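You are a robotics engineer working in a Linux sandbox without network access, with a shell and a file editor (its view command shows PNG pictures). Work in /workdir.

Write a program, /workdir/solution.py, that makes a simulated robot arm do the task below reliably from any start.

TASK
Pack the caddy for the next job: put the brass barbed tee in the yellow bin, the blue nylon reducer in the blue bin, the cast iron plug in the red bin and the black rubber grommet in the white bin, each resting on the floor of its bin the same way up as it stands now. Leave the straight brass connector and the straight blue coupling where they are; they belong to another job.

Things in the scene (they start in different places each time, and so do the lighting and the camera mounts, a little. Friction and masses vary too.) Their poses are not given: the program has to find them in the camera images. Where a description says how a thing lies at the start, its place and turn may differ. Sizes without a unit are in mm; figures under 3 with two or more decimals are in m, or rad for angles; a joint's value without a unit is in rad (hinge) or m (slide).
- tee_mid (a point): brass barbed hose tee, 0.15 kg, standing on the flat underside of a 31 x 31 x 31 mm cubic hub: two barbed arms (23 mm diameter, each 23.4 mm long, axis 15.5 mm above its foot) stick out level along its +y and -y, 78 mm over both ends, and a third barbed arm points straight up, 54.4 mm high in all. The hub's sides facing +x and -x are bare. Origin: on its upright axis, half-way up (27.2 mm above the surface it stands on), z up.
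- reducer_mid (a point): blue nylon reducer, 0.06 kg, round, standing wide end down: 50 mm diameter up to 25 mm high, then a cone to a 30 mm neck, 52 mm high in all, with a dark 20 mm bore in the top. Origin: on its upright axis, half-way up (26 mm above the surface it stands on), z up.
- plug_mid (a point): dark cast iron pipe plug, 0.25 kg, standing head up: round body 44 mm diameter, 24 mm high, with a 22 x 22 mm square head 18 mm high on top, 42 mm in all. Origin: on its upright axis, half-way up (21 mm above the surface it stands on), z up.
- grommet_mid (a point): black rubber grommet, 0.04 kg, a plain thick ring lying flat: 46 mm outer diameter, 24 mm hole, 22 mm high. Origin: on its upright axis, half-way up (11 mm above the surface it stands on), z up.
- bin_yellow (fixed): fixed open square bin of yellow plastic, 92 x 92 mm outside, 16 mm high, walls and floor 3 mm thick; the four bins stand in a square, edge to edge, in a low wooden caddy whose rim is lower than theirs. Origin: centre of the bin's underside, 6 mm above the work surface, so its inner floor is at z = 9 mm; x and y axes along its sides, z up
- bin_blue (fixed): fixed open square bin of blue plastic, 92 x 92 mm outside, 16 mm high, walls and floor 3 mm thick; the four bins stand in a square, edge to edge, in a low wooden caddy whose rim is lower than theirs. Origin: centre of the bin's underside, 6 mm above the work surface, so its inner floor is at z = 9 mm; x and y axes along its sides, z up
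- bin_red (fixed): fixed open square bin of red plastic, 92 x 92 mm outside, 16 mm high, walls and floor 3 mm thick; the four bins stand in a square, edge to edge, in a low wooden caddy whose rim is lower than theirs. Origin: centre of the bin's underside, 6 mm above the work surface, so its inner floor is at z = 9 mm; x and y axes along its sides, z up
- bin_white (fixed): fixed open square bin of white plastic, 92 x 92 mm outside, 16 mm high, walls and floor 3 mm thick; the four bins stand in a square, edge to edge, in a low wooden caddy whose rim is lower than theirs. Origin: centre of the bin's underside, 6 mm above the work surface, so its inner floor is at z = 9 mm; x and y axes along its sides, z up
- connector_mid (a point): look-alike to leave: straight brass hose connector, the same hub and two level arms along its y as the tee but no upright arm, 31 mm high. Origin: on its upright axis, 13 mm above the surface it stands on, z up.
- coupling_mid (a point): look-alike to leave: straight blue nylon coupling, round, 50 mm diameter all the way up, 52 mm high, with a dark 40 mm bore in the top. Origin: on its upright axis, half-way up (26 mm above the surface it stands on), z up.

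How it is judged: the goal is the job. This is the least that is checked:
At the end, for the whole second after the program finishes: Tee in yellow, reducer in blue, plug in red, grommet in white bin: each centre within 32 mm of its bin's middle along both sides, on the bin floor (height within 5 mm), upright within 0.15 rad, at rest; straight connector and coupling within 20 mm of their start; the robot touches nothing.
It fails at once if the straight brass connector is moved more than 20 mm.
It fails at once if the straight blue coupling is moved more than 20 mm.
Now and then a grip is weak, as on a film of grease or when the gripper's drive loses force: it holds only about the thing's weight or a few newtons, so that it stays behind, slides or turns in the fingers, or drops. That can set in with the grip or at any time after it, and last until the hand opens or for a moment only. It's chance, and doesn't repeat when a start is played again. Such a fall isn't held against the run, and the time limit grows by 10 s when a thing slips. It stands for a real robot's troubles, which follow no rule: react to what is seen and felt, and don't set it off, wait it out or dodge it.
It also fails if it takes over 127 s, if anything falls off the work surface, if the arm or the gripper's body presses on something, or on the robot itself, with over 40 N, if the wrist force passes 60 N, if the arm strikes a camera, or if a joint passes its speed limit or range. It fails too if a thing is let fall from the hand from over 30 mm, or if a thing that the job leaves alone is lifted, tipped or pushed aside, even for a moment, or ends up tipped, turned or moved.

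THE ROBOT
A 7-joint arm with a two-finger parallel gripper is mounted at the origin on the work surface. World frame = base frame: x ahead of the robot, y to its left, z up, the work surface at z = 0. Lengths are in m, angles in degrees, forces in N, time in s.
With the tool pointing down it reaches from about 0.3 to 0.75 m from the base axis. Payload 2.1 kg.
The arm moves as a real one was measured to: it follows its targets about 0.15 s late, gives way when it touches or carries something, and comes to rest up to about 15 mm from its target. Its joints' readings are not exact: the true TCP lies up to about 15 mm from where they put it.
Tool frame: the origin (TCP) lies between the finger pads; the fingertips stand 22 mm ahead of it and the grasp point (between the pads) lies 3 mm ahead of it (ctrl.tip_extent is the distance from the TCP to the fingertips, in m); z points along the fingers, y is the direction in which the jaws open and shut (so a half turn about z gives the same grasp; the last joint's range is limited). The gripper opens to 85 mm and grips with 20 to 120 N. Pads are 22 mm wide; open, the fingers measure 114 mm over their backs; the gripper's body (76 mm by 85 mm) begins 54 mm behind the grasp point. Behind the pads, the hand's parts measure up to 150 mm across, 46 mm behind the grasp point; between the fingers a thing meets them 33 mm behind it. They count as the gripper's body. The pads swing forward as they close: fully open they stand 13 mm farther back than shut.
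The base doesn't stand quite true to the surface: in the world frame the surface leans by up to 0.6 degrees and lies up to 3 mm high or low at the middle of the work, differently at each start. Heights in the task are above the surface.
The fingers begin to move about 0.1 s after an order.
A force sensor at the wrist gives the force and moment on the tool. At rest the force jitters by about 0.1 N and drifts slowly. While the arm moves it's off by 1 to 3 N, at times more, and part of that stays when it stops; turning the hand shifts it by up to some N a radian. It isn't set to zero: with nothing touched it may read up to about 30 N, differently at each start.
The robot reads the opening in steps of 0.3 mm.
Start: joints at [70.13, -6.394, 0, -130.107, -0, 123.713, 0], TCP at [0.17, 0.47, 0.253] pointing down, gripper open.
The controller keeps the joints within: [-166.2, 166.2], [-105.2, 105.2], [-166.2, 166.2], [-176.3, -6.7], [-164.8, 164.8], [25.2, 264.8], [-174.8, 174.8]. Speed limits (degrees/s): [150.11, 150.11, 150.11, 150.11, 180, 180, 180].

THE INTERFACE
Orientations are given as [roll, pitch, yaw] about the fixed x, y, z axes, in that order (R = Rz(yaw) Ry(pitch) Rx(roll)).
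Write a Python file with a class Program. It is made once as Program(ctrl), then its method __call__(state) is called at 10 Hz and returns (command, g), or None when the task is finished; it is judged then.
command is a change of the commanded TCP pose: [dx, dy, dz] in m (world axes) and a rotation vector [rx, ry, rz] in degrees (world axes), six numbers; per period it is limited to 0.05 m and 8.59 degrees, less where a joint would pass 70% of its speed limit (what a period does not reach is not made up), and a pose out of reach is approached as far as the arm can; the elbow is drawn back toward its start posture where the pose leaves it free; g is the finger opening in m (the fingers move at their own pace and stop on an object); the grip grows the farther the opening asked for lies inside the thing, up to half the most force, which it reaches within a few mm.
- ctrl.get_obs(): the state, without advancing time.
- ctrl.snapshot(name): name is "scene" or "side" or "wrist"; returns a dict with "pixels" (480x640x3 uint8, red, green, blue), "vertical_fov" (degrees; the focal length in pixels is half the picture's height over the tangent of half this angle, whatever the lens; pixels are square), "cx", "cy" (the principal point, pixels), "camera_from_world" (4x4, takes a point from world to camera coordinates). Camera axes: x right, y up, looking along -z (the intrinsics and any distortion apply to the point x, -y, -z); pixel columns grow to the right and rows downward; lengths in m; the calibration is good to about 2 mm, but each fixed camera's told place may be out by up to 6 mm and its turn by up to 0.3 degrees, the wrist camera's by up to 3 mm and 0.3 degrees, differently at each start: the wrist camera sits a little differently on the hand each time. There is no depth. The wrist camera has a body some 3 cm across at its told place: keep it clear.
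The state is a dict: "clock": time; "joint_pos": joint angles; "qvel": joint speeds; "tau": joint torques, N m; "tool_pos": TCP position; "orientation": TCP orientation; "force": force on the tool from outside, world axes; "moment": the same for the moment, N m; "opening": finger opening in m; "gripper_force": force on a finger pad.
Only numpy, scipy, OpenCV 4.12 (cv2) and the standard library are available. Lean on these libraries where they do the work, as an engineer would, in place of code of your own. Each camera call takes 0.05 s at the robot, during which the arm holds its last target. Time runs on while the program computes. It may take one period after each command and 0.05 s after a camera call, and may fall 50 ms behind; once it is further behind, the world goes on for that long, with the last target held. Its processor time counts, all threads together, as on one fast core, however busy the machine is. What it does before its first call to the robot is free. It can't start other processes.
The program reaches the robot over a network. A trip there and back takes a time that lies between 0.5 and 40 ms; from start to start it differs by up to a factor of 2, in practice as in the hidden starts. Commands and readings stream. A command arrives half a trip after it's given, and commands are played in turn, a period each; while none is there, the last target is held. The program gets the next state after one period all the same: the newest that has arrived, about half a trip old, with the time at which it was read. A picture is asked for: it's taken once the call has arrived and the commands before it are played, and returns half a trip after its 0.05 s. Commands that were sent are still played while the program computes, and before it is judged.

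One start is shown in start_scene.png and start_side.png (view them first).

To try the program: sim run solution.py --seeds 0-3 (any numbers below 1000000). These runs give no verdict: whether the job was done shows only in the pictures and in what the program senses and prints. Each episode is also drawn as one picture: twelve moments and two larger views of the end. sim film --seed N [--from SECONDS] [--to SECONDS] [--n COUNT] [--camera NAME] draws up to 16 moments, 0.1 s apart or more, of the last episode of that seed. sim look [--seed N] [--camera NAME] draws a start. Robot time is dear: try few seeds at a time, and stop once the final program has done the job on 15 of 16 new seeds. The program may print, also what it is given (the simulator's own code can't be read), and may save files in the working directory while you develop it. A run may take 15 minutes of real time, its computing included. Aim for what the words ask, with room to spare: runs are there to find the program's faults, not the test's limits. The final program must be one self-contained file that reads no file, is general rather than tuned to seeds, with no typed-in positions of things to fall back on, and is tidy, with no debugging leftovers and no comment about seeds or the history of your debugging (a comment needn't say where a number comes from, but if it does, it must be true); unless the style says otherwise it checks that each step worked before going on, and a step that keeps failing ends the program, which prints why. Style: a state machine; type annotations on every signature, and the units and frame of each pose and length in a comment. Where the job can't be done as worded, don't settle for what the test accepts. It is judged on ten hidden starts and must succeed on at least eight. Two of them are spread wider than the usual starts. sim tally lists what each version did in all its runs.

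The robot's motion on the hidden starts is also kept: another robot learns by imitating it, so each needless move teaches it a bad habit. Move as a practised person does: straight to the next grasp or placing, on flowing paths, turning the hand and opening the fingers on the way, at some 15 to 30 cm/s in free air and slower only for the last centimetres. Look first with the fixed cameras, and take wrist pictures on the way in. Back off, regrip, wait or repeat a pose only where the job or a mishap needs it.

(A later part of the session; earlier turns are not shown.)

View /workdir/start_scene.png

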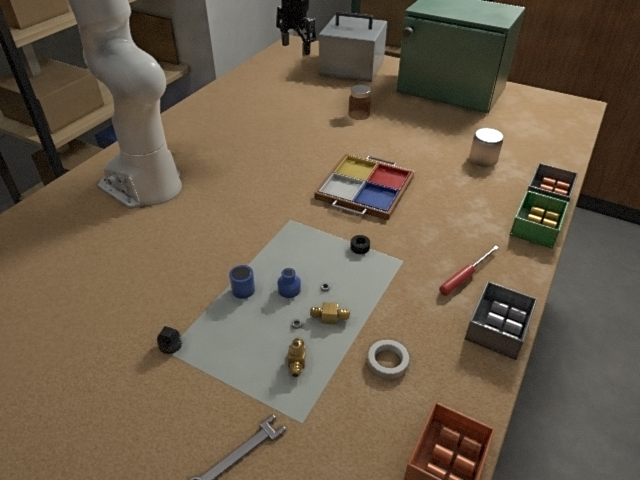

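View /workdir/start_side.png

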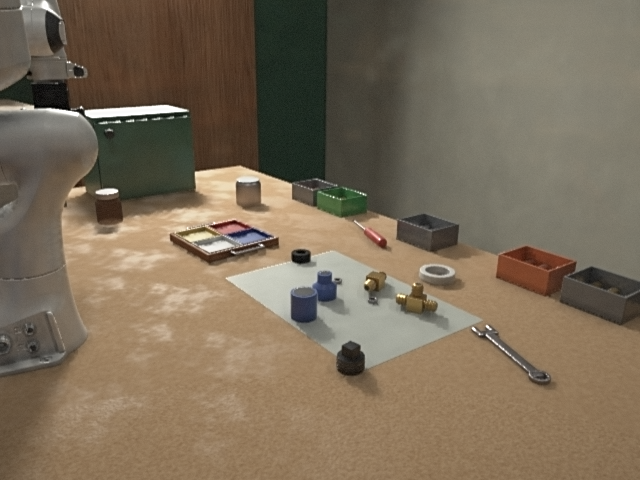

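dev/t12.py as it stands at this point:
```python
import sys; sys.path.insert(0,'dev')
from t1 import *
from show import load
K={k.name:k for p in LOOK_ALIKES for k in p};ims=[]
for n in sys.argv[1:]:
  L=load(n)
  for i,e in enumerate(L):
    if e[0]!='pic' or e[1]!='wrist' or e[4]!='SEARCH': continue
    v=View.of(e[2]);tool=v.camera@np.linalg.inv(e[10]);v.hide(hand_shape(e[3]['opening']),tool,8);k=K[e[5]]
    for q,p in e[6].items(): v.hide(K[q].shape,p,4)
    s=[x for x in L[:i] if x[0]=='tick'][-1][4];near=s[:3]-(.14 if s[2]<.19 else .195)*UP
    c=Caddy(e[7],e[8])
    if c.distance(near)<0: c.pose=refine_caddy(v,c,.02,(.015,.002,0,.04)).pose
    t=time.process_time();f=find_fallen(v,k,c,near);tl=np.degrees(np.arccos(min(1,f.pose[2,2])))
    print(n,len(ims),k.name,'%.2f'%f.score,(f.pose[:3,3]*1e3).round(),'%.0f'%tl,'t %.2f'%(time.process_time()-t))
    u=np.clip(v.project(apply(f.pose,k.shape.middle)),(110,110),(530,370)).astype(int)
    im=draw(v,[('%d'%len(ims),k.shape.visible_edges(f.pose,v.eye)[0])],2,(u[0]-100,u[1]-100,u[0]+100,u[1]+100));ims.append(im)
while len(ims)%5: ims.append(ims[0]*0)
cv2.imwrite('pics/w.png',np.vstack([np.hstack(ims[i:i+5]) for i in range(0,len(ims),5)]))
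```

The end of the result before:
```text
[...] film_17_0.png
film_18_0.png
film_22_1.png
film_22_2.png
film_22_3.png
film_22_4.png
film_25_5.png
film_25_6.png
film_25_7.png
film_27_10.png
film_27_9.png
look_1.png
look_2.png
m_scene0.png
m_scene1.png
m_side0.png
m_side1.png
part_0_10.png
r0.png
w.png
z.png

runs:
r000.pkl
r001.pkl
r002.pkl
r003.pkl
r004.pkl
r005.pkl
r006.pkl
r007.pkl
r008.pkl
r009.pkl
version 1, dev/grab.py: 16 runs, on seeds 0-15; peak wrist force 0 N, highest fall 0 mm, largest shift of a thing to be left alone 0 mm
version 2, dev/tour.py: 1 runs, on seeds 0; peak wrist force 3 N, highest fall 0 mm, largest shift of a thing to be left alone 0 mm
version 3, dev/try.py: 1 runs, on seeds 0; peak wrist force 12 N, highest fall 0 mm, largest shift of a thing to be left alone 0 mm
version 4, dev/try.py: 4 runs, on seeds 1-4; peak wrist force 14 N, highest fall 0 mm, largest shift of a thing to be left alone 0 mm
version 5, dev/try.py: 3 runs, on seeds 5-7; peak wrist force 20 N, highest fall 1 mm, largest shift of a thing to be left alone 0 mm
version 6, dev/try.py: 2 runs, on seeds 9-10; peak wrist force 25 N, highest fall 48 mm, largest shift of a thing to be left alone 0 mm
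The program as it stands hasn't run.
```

```bash
cd /workdir && sed -n 266,482p dev/p1_vision.py
```

```bash
cd /workdir && sed -n 252,448p dev/p2_control.py; grep -n "def match" -A62 solution.py
```

```text

    def telling_colour(self, kind: Kind, points: Array) -> Array:
        """Whether a part's colour sets it off at points (m, world); its own bin may be alike."""
        away = np.abs(apply(np.linalg.inv(self.pose), points) - self.bins[kind.bin_colour])
        return (away[..., :2].max(axis=-1) > 0.06) | (kind.colour == "dark")


@dataclass
class Fit:
    """A model's pose (model frame in the world) and how well the picture bears it out."""

    pose: Array
    score: float


# ------------------------------------------------------------------------------------------- vision

# Mixes of red, green and blue in which edges are sought: brightness and two colour differences.
CONTRASTS = np.float32([[0.3, 0.5, 0.2], [-1.5, 3, -1.5], [0.7, 0, -0.7]])


def sample(image: Array, pixels: Array) -> Array:
    """Interpolated values of an image at a 2-D table of (column, row); zero outside it."""
    return cv2.remap(image, pixels.astype(np.float32), None, cv2.INTER_LINEAR)


@dataclass
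class View:
    """A picture with its calibration."""

    rgb: Array      # float32, 0 to 255
    usable: Array   # float32, 1 where the scene is seen and 0 where the hand hides it
    camera: Array   # camera frame (x right, y up, looking along -z) in the world
    focal: float    # pixels
    centre: Array   # principal point, pixels

    @staticmethod
    def of(shot: dict[str, Any]) -> View:
        """The view that a camera call returned."""
        rgb = np.asarray(shot["pixels"], np.float32)
        focal = len(rgb) / 2 / np.tan(np.radians(shot["vertical_fov"]) / 2)
        return View(rgb, np.ones(rgb.shape[:2], np.float32),
                    np.linalg.inv(shot["camera_from_world"]), focal,
                    np.array([shot["cx"], shot["cy"]]) - 0.5)

    @property
    def eye(self) -> Array:
        """The camera's place (m, world)."""
        return self.camera[:3, 3]

    def project(self, points: Array) -> Array:
        """Pixels (column, row) of points (m, world)."""
        local = (points - self.eye) @ self.camera[:3, :3]
        depth = np.maximum(-local[..., 2:], 0.01)
        return self.centre + self.focal * local[..., :2] * (1, -1) / depth

    def lift(self, pixels: Array, height: float) -> Array:
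        """Points (m, world) at z = `height` (m) that are seen at the pixels."""
        flat = (pixels - self.centre) * (1, -1) / self.focal
        rays = np.concatenate([flat, -np.ones_like(flat[..., :1])], -1) @ self.camera[:3, :3].T
        return self.eye + rays * (height - self.eye[2]) / np.minimum(rays[..., 2:], -1e-3)

    def pixel_size(self, point: Array) -> float:
        """Width (m) that one pixel covers at a point (m, world)."""
        return max(float((self.eye - point) @ self.camera[:3, 2]), 0.05) / self.focal

    def around(self, point: Array, radius: float, finest: float) -> View:
        """The piece within `radius` (m) of a point (m, world), with pixels of `finest` (m) or more."""
        size = self.pixel_size(point)
        scale = min(1.0, size / finest)
        half = round(radius / size)
        corner = np.round(self.project(point)) - half
        cut = np.array([[1, 0, -corner[0]], [0, 1, -corner[1]]])
        side = round(2 * half * scale)
        scale = side / (2 * half)
        rgb, usable = (
            cv2.resize(cv2.warpAffine(image, cut, (2 * half, 2 * half), flags=cv2.INTER_NEAREST,
                                      borderMode=border), (side, side), interpolation=cv2.INTER_AREA)
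            for image, border in ((self.rgb, cv2.BORDER_REPLICATE),
                                  (self.usable, cv2.BORDER_CONSTANT)))
        return View(rgb, usable, self.camera, self.focal * scale,
                    (self.centre - corner + 0.5) * scale - 0.5)

    def silhouette(self, shape: Shape, pose: Array) -> Array:
        """Mask of the pixels that a model at `pose` (model frame in the world) covers."""
        mask = np.zeros(self.rgb.shape[:2], np.uint8)
        for hull in shape.hulls:
            outline = cv2.convexHull(np.int32(self.project(apply(pose, hull)) * 16))
            cv2.fillConvexPoly(mask, outline, 255, cv2.LINE_AA, 4)
        return (mask > 200).astype(np.uint8)

    def hide(self, shape: Shape, pose: Array, margin: int) -> None:
        """Disregard a model at `pose` (model frame in the world) and `margin` pixels around it."""
        grown = cv2.dilate(self.silhouette(shape, pose), np.ones((2 * margin + 1,) * 2, np.uint8))
        self.usable[grown > 0] = 0

    def edge_field(self) -> Array:
        """Cosine and sine of twice each edge's direction, fading to zero where edges are weak."""
        logs = cv2.transform(np.log(cv2.GaussianBlur(self.rgb, (0, 0), 0.7) + 25), CONTRASTS)
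        gx, gy = (cv2.Sobel(logs, -1, *order) * self.usable[..., None] / 8
                  for order in ((1, 0), (0, 1)))
        xx, yy, xy = (gx * gx).sum(-1), (gy * gy).sum(-1), (gx * gy).sum(-1)
        field = np.dstack([xx - yy, 2 * xy]) / (xx + yy + 0.06 ** 2)[..., None]
        return cv2.GaussianBlur(field, (0, 0), 0.6)


def evidence(rgb: Array, colour: str) -> Array:
    """For each pixel, from -1 to 1, whether it has the colour, judged against its surroundings."""
    red, green, blue = cv2.split(np.log(cv2.GaussianBlur(rgb, (0, 0), 0.7) + 6))
    # The brown bench and the grey mat have nearly the same `gold`, in light and in shade.
    gold = 2 * green - red - blue
    gold = gold - np.median(gold[::4, ::4])
    if colour == "blue":
        level = (blue - red - 0.05) / 0.12
    elif colour == "brass":
        level = np.minimum((gold - 0.07) / 0.05, (red - green + 0.02) / 0.05)
    elif colour == "yellow":
        level = np.minimum((gold - 0.10) / 0.06, (red - green + 0.15) / 0.05)
    elif colour == "red":
        level = np.minimum((-gold - 0.12) / 0.08, (red - green - 0.12) / 0.06)
    elif colour == "white":
        level = (0.26 - np.abs(red - blue - 0.05) - np.abs(gold)) / 0.08
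    else:
        brightest = np.maximum(red, blue)
        level = np.minimum((np.median(brightest[::4, ::4]) - 0.5 - brightest) / 0.15,
                           (0.45 - np.abs(red - blue - 0.15)) / 0.1)
    return np.tanh(level)


def match(view: View, shape: Shape, colour: str, guesses: Sequence[Array], reach: float,
          doubt: float = 0.15) -> Fit:
    """Best of some poses (model frame in the world), each slid level by up to `reach` (m).

    The score adds up the length of model edge that the picture shows and the area that has the
    right colour (if one is named), less any of that colour just outside the outline. Each edge
    also costs `doubt` times its full worth, so different models can be compared on the same spot.
    """
    middles = [apply(pose, shape.middle) for pose in guesses]
    middle = np.mean(middles, axis=0)
    spread = np.linalg.norm(middles - middle, axis=1).max()
    patch = view.around(middle, 1.2 * (shape.radius + spread) + reach + 0.008, 0.0014)
    size = patch.pixel_size(middle)
    tint = evidence(patch.rgb, colour) * patch.usable if colour else 0 * patch.usable
    layers = np.float32([*cv2.split(patch.edge_field()), tint, np.maximum(tint, 0)])
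    side, slack = len(tint), max(1, round(reach / size))
    spectra = fft.rfft2(layers, (fft.next_fast_len(side, real=True),) * 2)
    shifts = np.arange(-slack, slack + 1)
    fits = []
    for pose, centre in zip(guesses, middles):
        points, steps = shape.visible_edges(pose, patch.eye)
        pixels = patch.project(points)
        run = patch.project(points + steps) - pixels
        twice = 2 * np.arctan2(run[:, 1], run[:, 0])
        length = np.linalg.norm(run, axis=1)
        # Edges that fall on one line in the picture share its credit.
        crowd = np.exp(-cdist(pixels, pixels, "sqeuclidean") / 2) @ length / np.sqrt(2 * np.pi)
        length *= size / 0.2 / np.maximum(crowd, 1)
        cells = tuple(np.clip(np.round(pixels[:, ::-1]), 0, side - 1).astype(int).T)
        template = np.zeros((4, spectra.shape[1], spectra.shape[1]), np.float32)
        np.add.at(template[0], cells, -np.cos(twice) * length)
        np.add.at(template[1], cells, -np.sin(twice) * length)
        inside = patch.silhouette(shape, pose)
        halo = cv2.dilate(inside, np.ones((9, 9), np.uint8)) - inside
        template[2:, :side, :side] = np.array([inside, -1.0 * halo]) * size ** 2 / 0.0025
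        scores = fft.irfft2((spectra * fft.rfft2(template).conj()).sum(axis=0), template.shape[1:])
        _, score, _, best = cv2.minMaxLoc(scores[np.ix_(shifts, shifts)])
        seen = patch.lift(patch.project(centre) + best - slack, centre[2])
        fits.append(Fit(moved(pose, seen - centre), score - doubt * length.sum()))
    return max(fits, key=lambda fit: fit.score)


def adjust(view: View, pose: Array, points: Array, normals: Array, offsets: Array, weights: Array,
           prior: Array, freedom: Sequence[float]) -> Array:
    """Shift and turn `pose` so that its points (m, world) move by `offsets` along image normals.

    `freedom` says how far from the pose `prior` it may plausibly be: level and up (m), tilted and
    turned (rad).
    """
    scale = np.repeat(freedom, (2, 1, 2, 1)) + 1e-6
    motions = [*np.eye(3), *(np.cross(axis, points - pose[:3, 3]) for axis in np.eye(3))]
    pixels = view.project(points)
    slopes = np.stack([((view.project(points + 1e-4 * motion) - pixels) * normals).sum(1) / 1e-4
                       for motion in motions], 1) * scale
    back = np.r_[prior[:3, 3] - pose[:3, 3],
                 Rotation.from_matrix(prior[:3, :3] @ pose[:3, :3].T).as_rotvec()] / scale
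    # Reweighted by hand, since a library's robust loss would discount the prior along with the
    # outliers. Neighbouring edge points err alike, so each counts for little.
    trust = 0.4 * weights
    for tolerance in (4.0, 2.0, 1.0, 1.0, 1.0, 1.0):  # pixels
        step = np.linalg.lstsq(np.vstack([slopes * trust[:, None], np.eye(6)]),
                               np.r_[offsets * trust, back], rcond=None)[0]
        trust = 0.4 * weights / np.hypot(1, (slopes @ step - offsets) / tolerance)
    return moved(tipped(pose, (step * scale)[3:], pose[:3, 3]), (step * scale)[:3])


def normals_of(view: View, points: Array, steps: Array) -> tuple[Array, Array]:
    """Pixels of edge samples (m, world) and the image normals to the right of their steps."""
    pixels = view.project(points)
    run = unit(view.project(points + steps) - pixels)
    return pixels, np.c_[-run[:, 1], run[:, 0]]


def refine(view: View, shape: Shape, pose: Array, freedom: Sequence[float]) -> Fit:
    """Pull a model's edges onto the picture's; the score is the share of them that was found."""
    middle = apply(pose, shape.middle)
    patch = view.around(middle, 1.25 * shape.radius + 0.008, 0.0005)
    contrasts = cv2.transform(cv2.GaussianBlur(patch.rgb, (0, 0), 0.7), CONTRASTS)
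    prior, found = pose, 0.0
    widest = min(4.0, 0.004 / patch.pixel_size(middle))  # pixels
    for reach in np.linspace(widest, 1.5, 4):
        points, steps = shape.visible_edges(pose, patch.eye)
        pixels, normals = normals_of(patch, points, steps)
        offsets = np.linspace(-reach, reach, 17)
        line = pixels[:, None] + offsets[:, None] * normals[:, None]
        ahead, behind = (sample(contrasts, line + way * normals[:, None]) for way in (0.8, -0.8))
        level = (ahead + behind)[..., 0].mean(axis=1, keepdims=True) / 2 + 25
        strength = np.linalg.norm(ahead - behind, axis=-1) / (1.6 * level) * sample(patch.usable, line)
```

```text
    def __call__(self, state: dict[str, Any]) -> tuple[Array, float] | None:
        self.reading = state
        self.forces = [*self.forces[-5:], float(state["force"][2])]
        self.arm.sense(state, self.state not in (State.GRIP, State.LOOSEN, State.RELEASE))
        try:
            while self.state is not State.DONE:
                if self.ticks > MAX_TICKS:
                    raise Failure(f"step {self.state.name} for the {self.kind.name} does not end")
                following = self.handlers[self.state]()
                if following is None:
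                    self.ticks += 1
                    return self.arm.command(), self.jaws
                self.state, self.ticks = following, 0
        except Failure as failure:
            print(f"Stopped: {failure}.")
            return None
        print("All four parts stand in their bins.")
        return None

    def count_try(self, step: str, limit: int = MAX_TRIES) -> None:
        """Count one more attempt at a step for the part in work, and give up beyond the limit."""
        self.tries[self.kind, step] += 1
        if self.tries[self.kind, step] > limit:
            raise Failure(f"{limit} attempts to {step} the {self.kind.name} have not done the job")

    # Planning

    def obstacles(self, but: Kind | None = None) -> Array:
        """Points (m, world) on the caddy's rims and on all parts but one."""
        along = np.linspace(-CADDY_HALF, CADDY_HALF, 41)
        across = (-CADDY_HALF, -BIN_SIZE + 0.002, -0.003, 0.003, BIN_SIZE - 0.002, CADDY_HALF)
        rims = np.array([(a, b, BIN_RIM) for a in along for b in across])
        clouds = [apply(self.caddy.pose, np.vstack([rims, rims[:, [1, 0, 2]]]))]
        clouds += [apply(pose, kind.shape.cloud) for kind, pose in self.parts.items()
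                   if kind is not but]
        return np.vstack(clouds)

    def begin_leg(self, rise: float, cruise: float, enter: float, hang: float, slack: float) -> None:
        """Start an arch that first rises by `rise`; all lengths are in m, as in `Leg`."""
        stance = self.arm.stance.copy()
        self.leg = Leg(stance, stance[2] + rise, cruise, enter, hang, slack)
        self.looks = self.sightings = 0

    def turning_cost(self, yaw: float, place: Array) -> float:
        """Effort (rad) of turning the hand to `yaw` (rad, world) over `place` (m, world)."""
        twist = abs(yaw - heading(place))
        return abs(yaw - self.arm.stance[3]) + 0.3 * twist + 10 * max(twist - 2.0, 0) ** 2

    def grasp_stance(self, kind: Kind, grasp: Grasp) -> Array:
        """Stance that takes a part where it is now believed to be."""
        pose, yaw = self.parts[kind], grasp.yaw
        if lies(pose):
            contact = apply(pose, UP * kind.side_grip[0])
            yaw += wrap(heading(-pose[:3, 2]) - yaw)
        else:
            contact = apply(pose, UP * (kind.tip_height + 0.008))
            if kind is TEE:
                yaw += wrap(heading(pose[:3, 1]) - yaw, np.pi)
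        yaw = np.clip(yaw, heading(contact) - MAX_TWIST, heading(contact) + MAX_TWIST)
        return np.r_[contact + UP * (tip_reach(grasp.width) - 0.008 + grasp.lift), yaw, 0.0]

    def best_grasp(self, kind: Kind) -> Grasp:
        """The grasp with the best mix of room for the fingers and little turning."""
        pose = self.parts[kind]
        place = pose[:3, 3]
        near = [points[np.linalg.norm(points[:, :2] - place[:2], axis=1) < 0.12]
                for points in (self.obstacles(but=kind), self.clutter)]
        if lies(pose):
            width, yaws = kind.side_grip[1], np.array([heading(place)])
        else:
            step = np.pi if kind is TEE else np.pi / 18
            width, yaws = kind.width, self.arm.stance[3] + np.arange(-np.pi, np.pi + 0.01, step)
        lifts = (0.0, 0.006) if self.caddy.distance(place) < 0.02 else (0.0,)
        hand = hand_shape(width + 2 * JAW_GAP)
        options = []
        for yaw, lift in itertools.product(yaws, lifts):
            stance = self.grasp_stance(kind, Grasp(yaw, lift, 0.0, width))
            room, spare = (clearance(hand, tool_pose(stance), points) for points in near)
            cost = (self.turning_cost(stance[3], place) + 250 * max(0.018 - room, 0)
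                    + 100 * max(0.012 - spare, 0) + 100 * lift)
            options.append((cost, stance[3], lift, room))
        return Grasp(*min(options)[1:], width)

    def plan_placing(self) -> None:
        """Choose the hand's yaw over the bin, and start the way there."""
        floor = self.caddy.floor(self.kind.bin_colour)
        outward = heading(floor - self.caddy.pose[:3, 3])
        # On a diagonal the tee and the fingers have the most room. With the hand turned inward the
        # wrist camera is outside the caddy and sees only a corner of it.
        self.place_yaw = min(outward + np.arange(-6, 7) * np.pi / 2, key=lambda yaw:
                             self.turning_cost(yaw, floor) + (np.cos(yaw - outward) < -0.5))
        self.stand = None
        self.begin_leg(0.02, 0.05, BIN_RIM - BIN_FLOOR + 0.012, self.hang(),
                       0.005 if self.kind is TEE else 0.007)

    def plan_standing_up(self) -> None:
        """Choose a clear spot where the hand can lean far enough to stand a toppled part up."""
        obstacles, options = self.obstacles()[::3, :2], []
        for radius, angle, side in itertools.product(np.arange(0.42, 0.63, 0.04),
                                                     np.arange(-0.9, 0.7, 0.08), (-1, 1)):
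            spot = np.array([radius * np.cos(angle), radius * np.sin(angle), self.ground])
            yaw = angle + side * np.pi / 2
            under_hand = spot[:2] + np.arange(0, 0.19, 0.03)[:, None] * (np.cos(yaw), np.sin(yaw))
            room = min(cdist(under_hand, obstacles).min() - 0.075,
                       cdist([spot[:2]], self.clutter[:, :2]).min(initial=1.0) - 0.04)
            cost = (np.linalg.norm(spot - self.arm.stance[:3]) + 0.1 * abs(yaw - self.arm.stance[3])
                    + 50 * max(0.025 - room, 0))
            options.append((cost, room, yaw, spot))
        _, room, self.place_yaw, self.stand = min(options, key=lambda option: option[0])
        if room < 0:
            raise Failure(f"there is no room to stand the {self.kind.name} up")
        self.begin_leg(0.06, 0.1, 0.075, self.hang(), 0.01)

    def hang(self) -> float:
        """How far (m) the held part reaches beyond the TCP along tool z."""
        return max(float(apply(self.held, self.kind.shape.points)[:, 2].max()), TIP_EXTENT)

    def place_stance(self) -> Array:
        """Stance that sets the held part down, with the hand leaning so as to right it."""
        axis = self.held[:3, 2]
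        pitch = np.clip(np.arctan2(-axis[0], -axis[2]), -MAX_PITCH, MAX_PITCH)
        stance = np.r_[0, 0, 0, self.place_yaw, pitch if abs(pitch) > 0.12 else 0.0]
        pose = tool_pose(stance) @ self.held
        target = self.caddy.floor(self.kind.bin_colour) if self.stand is None else self.stand
        stance[:3] = target - (*pose[:2, 3], apply(pose, self.kind.shape.points)[:, 2].min())
        return stance

    # Sensing

    def wrist_view(self) -> View:
        """A wrist picture with the hand and the parts that are not in work masked out."""
        view = View.of(self.ctrl.snapshot("wrist"))
        view.hide(hand_shape(self.reading["opening"]), self.tool_in(view), 8)
        return view

    def tool_in(self, view: View) -> Array:
        """Tool frame in the world at the moment of a wrist picture."""
        return view.camera @ np.linalg.inv(self.mount)

    def hide_others(self, view: View, margin: int) -> None:
        """Mask out the parts that are not in work, and `margin` pixels around them."""
        for kind, pose in self.parts.items():
            if kind is not self.kind:
                view.hide(kind.shape, pose, margin)

    def look_is_due(self, goal: Array, subject: Array) -> bool:
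        """Whether to take a wrist picture on the way to stance `goal`.

        The first is taken on closing in, once `subject` (m, world) shows above the fingers; the
        second right over the goal.
        """
        distance = np.linalg.norm(self.arm.pose[:2, 3] - goal[:2])
        turn = abs(wrap(yaw_of(self.arm.pose) - goal[3]))
        if distance < 0.012 and turn < 0.15:
            return self.looks < 2 or self.sightings == 0
        column, row = replace(self.lens, camera=self.arm.pose @ self.mount).project(subject)
        return self.looks == 0 and distance < 0.09 and turn < 0.7 and 70 < column < 570 and 40 < row < 290

    def look_at_part(self) -> bool:
        """Measure the part in work with the wrist camera; False if it proves to be its twin."""
        kind, twin, view = self.kind, TWIN[self.kind], self.wrist_view()
        pose = self.parts[kind]
        colour = kind.colour if self.caddy.telling_colour(kind, pose[:3, 3]) else ""
        heights, reach = ((0.0,), 0.012) if self.sightings else ((-0.012, 0.0, 0.012), 0.04)
        guesses = [moved(pose, UP * height) for height in heights]
        rough = match(view, kind.shape, colour, guesses, reach)
        if rough.score < 0.4:  # glare may have washed out its colour
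            colour = ""
            rough = match(view, kind.shape, colour, guesses, reach)
        fit = refine(view, kind.shape, rough.pose, (0.008, 0.008, 0, 0.15))
        self.looks += 1
        if not self.tries[kind, "find"] and (twin in self.todo or not twin.bin_colour):
            own, other = (match(view, each.shape, colour, [fit.pose], 0.01).score
                          for each in (kind, twin))
            if other > max(own + 0.18, 0.5):
                print(f"From close by, the {kind.name} proves to be the {twin.name}.")
                self.parts[kind], self.parts[twin] = self.parts[twin], pose
                return False
        if rough.score > 0.25 and fit.score > 0.4:
            self.sightings += 1
            shift = fit.pose[:3, 3] - pose[:3, 3]
            if not self.tries[kind, "find"]:
                self.shift_map(shift)
            self.parts[kind] = fit.pose
        return True

    def shift_map(self, shift: Array) -> None:
        """Carry a correction (m, world) measured on one part over to the things around it."""
        for kind, pose in self.parts.items():
            if self.caddy.distance(pose[:3, 3]) > 0:
                self.parts[kind] = moved(pose, shift)
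        self.clutter = self.clutter + shift
        self.ground += shift[2]
        if not self.caddy_seen:
            self.caddy.pose = moved(self.caddy.pose, shift)

    def measure_caddy(self, view: View, reach: float) -> bool:
393:def match(view: View, shape: Shape, colour: str, guesses: Sequence[Array], reach: float) -> Fit:
394-    """Best of some poses (model frame in the world), each slid level by up to `reach` (m).
395-
396-    The score adds up the length of model edge that the picture shows and the area that has the
397-    right colour (if one is named), less any of that colour just outside the outline. Different
398-    models can therefore be compared on the same spot.
399-    """
400-    middles = [apply(pose, shape.middle) for pose in guesses]
401-    middle = np.mean(middles, axis=0)
402-    spread = np.linalg.norm(middles - middle, axis=1).max()
403-    patch = view.around(middle, 1.2 * (shape.radius + spread) + reach + 0.008, 0.0014)
404-    size = patch.pixel_size(middle)
405-    tint = evidence(patch.rgb, colour) * patch.usable if colour else 0 * patch.usable
406-    layers = np.float32([*cv2.split(patch.edge_field()), tint, np.maximum(tint, 0)])
407-    side, slack = len(tint), max(1, round(reach / size))
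408-    spectra = fft.rfft2(layers, (fft.next_fast_len(side, real=True),) * 2)
409-    shifts = np.arange(-slack, slack + 1)
410-    fits = []
411-    for pose, centre in zip(guesses, middles):
412-        points, steps = shape.visible_edges(pose, patch.eye)
413-        pixels = patch.project(points)
414-        run = patch.project(points + steps) - pixels
415-        twice = 2 * np.arctan2(run[:, 1], run[:, 0])
416-        length = np.linalg.norm(run, axis=1) * size / 0.2
417-        cells = tuple(np.clip(np.round(pixels[:, ::-1]), 0, side - 1).astype(int).T)
418-        template = np.zeros((4, spectra.shape[1], spectra.shape[1]), np.float32)
419-        np.add.at(template[0], cells, -np.cos(twice) * length)
420-        np.add.at(template[1], cells, -np.sin(twice) * length)
421-        inside = patch.silhouette(shape, pose)
422-        halo = cv2.dilate(inside, np.ones((9, 9), np.uint8)) - inside
423-        template[2:, :side, :side] = np.array([inside, -1.0 * halo]) * size ** 2 / 0.0025
424-        scores = fft.irfft2((spectra * fft.rfft2(template).conj()).sum(axis=0), template.shape[1:])
425-        _, score, _, best = cv2.minMaxLoc(scores[np.ix_(shifts, shifts)])
426-        seen = patch.lift(patch.project(centre) + best - slack, centre[2])
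427-        fits.append(Fit(moved(pose, seen - centre), score - 0.15 * length.sum()))
428-    return max(fits, key=lambda fit: fit.score)
429-
430-
431-def adjust(view: View, pose: Array, points: Array, normals: Array, offsets: Array, weights: Array,
432-           prior: Array, freedom: Sequence[float]) -> Array:
433-    """Shift and turn `pose` so that its points (m, world) move by `offsets` along image normals.
434-
435-    `freedom` says how far from the pose `prior` it may plausibly be: level and up (m), tilted and
436-    turned (rad).
437-    """
438-    scale = np.repeat(freedom, (2, 1, 2, 1)) + 1e-6
439-    motions = [*np.eye(3), *(np.cross(axis, points - pose[:3, 3]) for axis in np.eye(3))]
440-    pixels = view.project(points)
441-    slopes = np.stack([((view.project(points + 1e-4 * motion) - pixels) * normals).sum(1) / 1e-4
442-                       for motion in motions], 1) * scale
443-    back = np.r_[prior[:3, 3] - pose[:3, 3],
444-                 Rotation.from_matrix(prior[:3, :3] @ pose[:3, :3].T).as_rotvec()] / scale
445-    # Reweighted by hand, since a library's robust loss would discount the prior along with the
446-    # outliers. Neighbouring edge points err alike, so each counts for little.
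447-    trust = 0.4 * weights
448-    for tolerance in (4.0, 2.0, 1.0, 1.0, 1.0, 1.0):  # pixels
449-        step = np.linalg.lstsq(np.vstack([slopes * trust[:, None], np.eye(6)]),
450-                               np.r_[offsets * trust, back], rcond=None)[0]
451-        trust = 0.4 * weights / np.hypot(1, (slopes @ step - offsets) / tolerance)
452-    return moved(tipped(pose, (step * scale)[3:], pose[:3, 3]), (step * scale)[:3])
453-
454-
455-def normals_of(view: View, points: Array, steps: Array) -> tuple[Array, Array]:
```

```bash
cd /workdir && python - <<'E'
s=open('dev/p1_vision.py').read()
old=s[s.index("        length = np.linalg.norm(run, axis=1)\n"):s.index("        cells = tuple(")]
s=s.replace(old,"        length = np.linalg.norm(run, axis=1) * size / 0.2\n")
open('dev/p1_vision.py','w').write(s)
E
export OMP_NUM_THREADS=1 OPENBLAS_NUM_THREADS=1; python dev/t12.py 8 9 3; cat dev/show.py dev/t8.py
```

View /workdir/pics/w.png

```text
8 0 tee 0.52 [492.0  10.0  15.0] 90 t 0.64
8 1 tee 0.58 [484.0  15.0  16.0] 90 t 0.62
8 2 tee 0.44 [ 381.0 -483.0    1.0] 0 t 0.34
8 3 reducer 0.71 [425.0 227.0  14.0] 2 t 0.53
8 4 plug 1.04 [528.0 328.0  19.0] 18 t 1.39
8 5 plug 0.95 [512.0 345.0  65.0] 170 t 1.34
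8 6 plug 1.20 [523.0 325.0  54.0] 147 t 1.00
8 7 plug 1.27 [538.0 324.0  26.0] 33 t 1.19
8 8 grommet 0.80 [451.0 270.0  19.0] 16 t 0.44
9 9 plug 0.91 [645.0 174.0  56.0] 173 t 1.19
9 10 plug 1.11 [642.0 177.0  64.0] 163 t 1.22
9 11 plug 1.10 [641.0 177.0  62.0] 161 t 1.16
9 12 plug 1.12 [642.0 177.0  62.0] 164 t 0.89
9 13 plug 1.09 [642.0 177.0  64.0] 164 t 1.44
9 14 plug 1.05 [642.0 177.0  62.0] 149 t 1.50
3 15 plug 0.94 [ 738.0 -183.0   28.0] 90 t 0.53
import pickle,sys,numpy as np
np.set_printoptions(precision=1,suppress=True,linewidth=220,floatmode='fixed')
def load(n):
    f=open('/workdir/runs/r%03d.pkl'%int(n),'rb');L=[]
    while True:
        try: L.append(pickle.load(f))
        except EOFError: return L
if __name__=='__main__':
  a,b=(float(sys.argv[2]),float(sys.argv[3])) if len(sys.argv)>2 else (0,999)
  for e in load(sys.argv[1]):
    if e[0]=='pic':
        if a<=e[3]['clock']<=b: print('   pic',e[1])
    elif a<=e[1]['clock']<=b:
        st=e[1];print('%.2f %-8s'%(st['clock'],e[2]),'ref',(e[4][:3]*1e3).round().astype(int),'%.0f'%np.degrees(e[4][3]),'z %.1f'%(st['tool_pos'][2]*1e3),'stray',e[6]*1e3,'trim',e[5][:3]*1e3,'Fz %.1f o %.1f g %.0f'%(st['force'][2],st['opening']*1e3,st['gripper_force']))
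import sys; sys.path.insert(0,'dev')
from t1 import *
from show import load
ims=[]
for a in sys.argv[1:]:
    r,i=map(int,a.split(':'));e=[e for e in load(r) if e[0]=='pic'][i]
    im=e[2]['pixels'][...,::-1].copy();cv2.putText(im,a+' %s %s z%.0f'%(e[4],e[5],e[3]['tool_pos'][2]*1e3),(5,25),0,.7,(255,255,255),2);ims.append(im)
while len(ims)%3: ims.append(ims[0]*0)
cv2.imwrite('pics/w.png',np.vstack([np.hstack(ims[i:i+3]) for i in range(0,len(ims),3)]))
```

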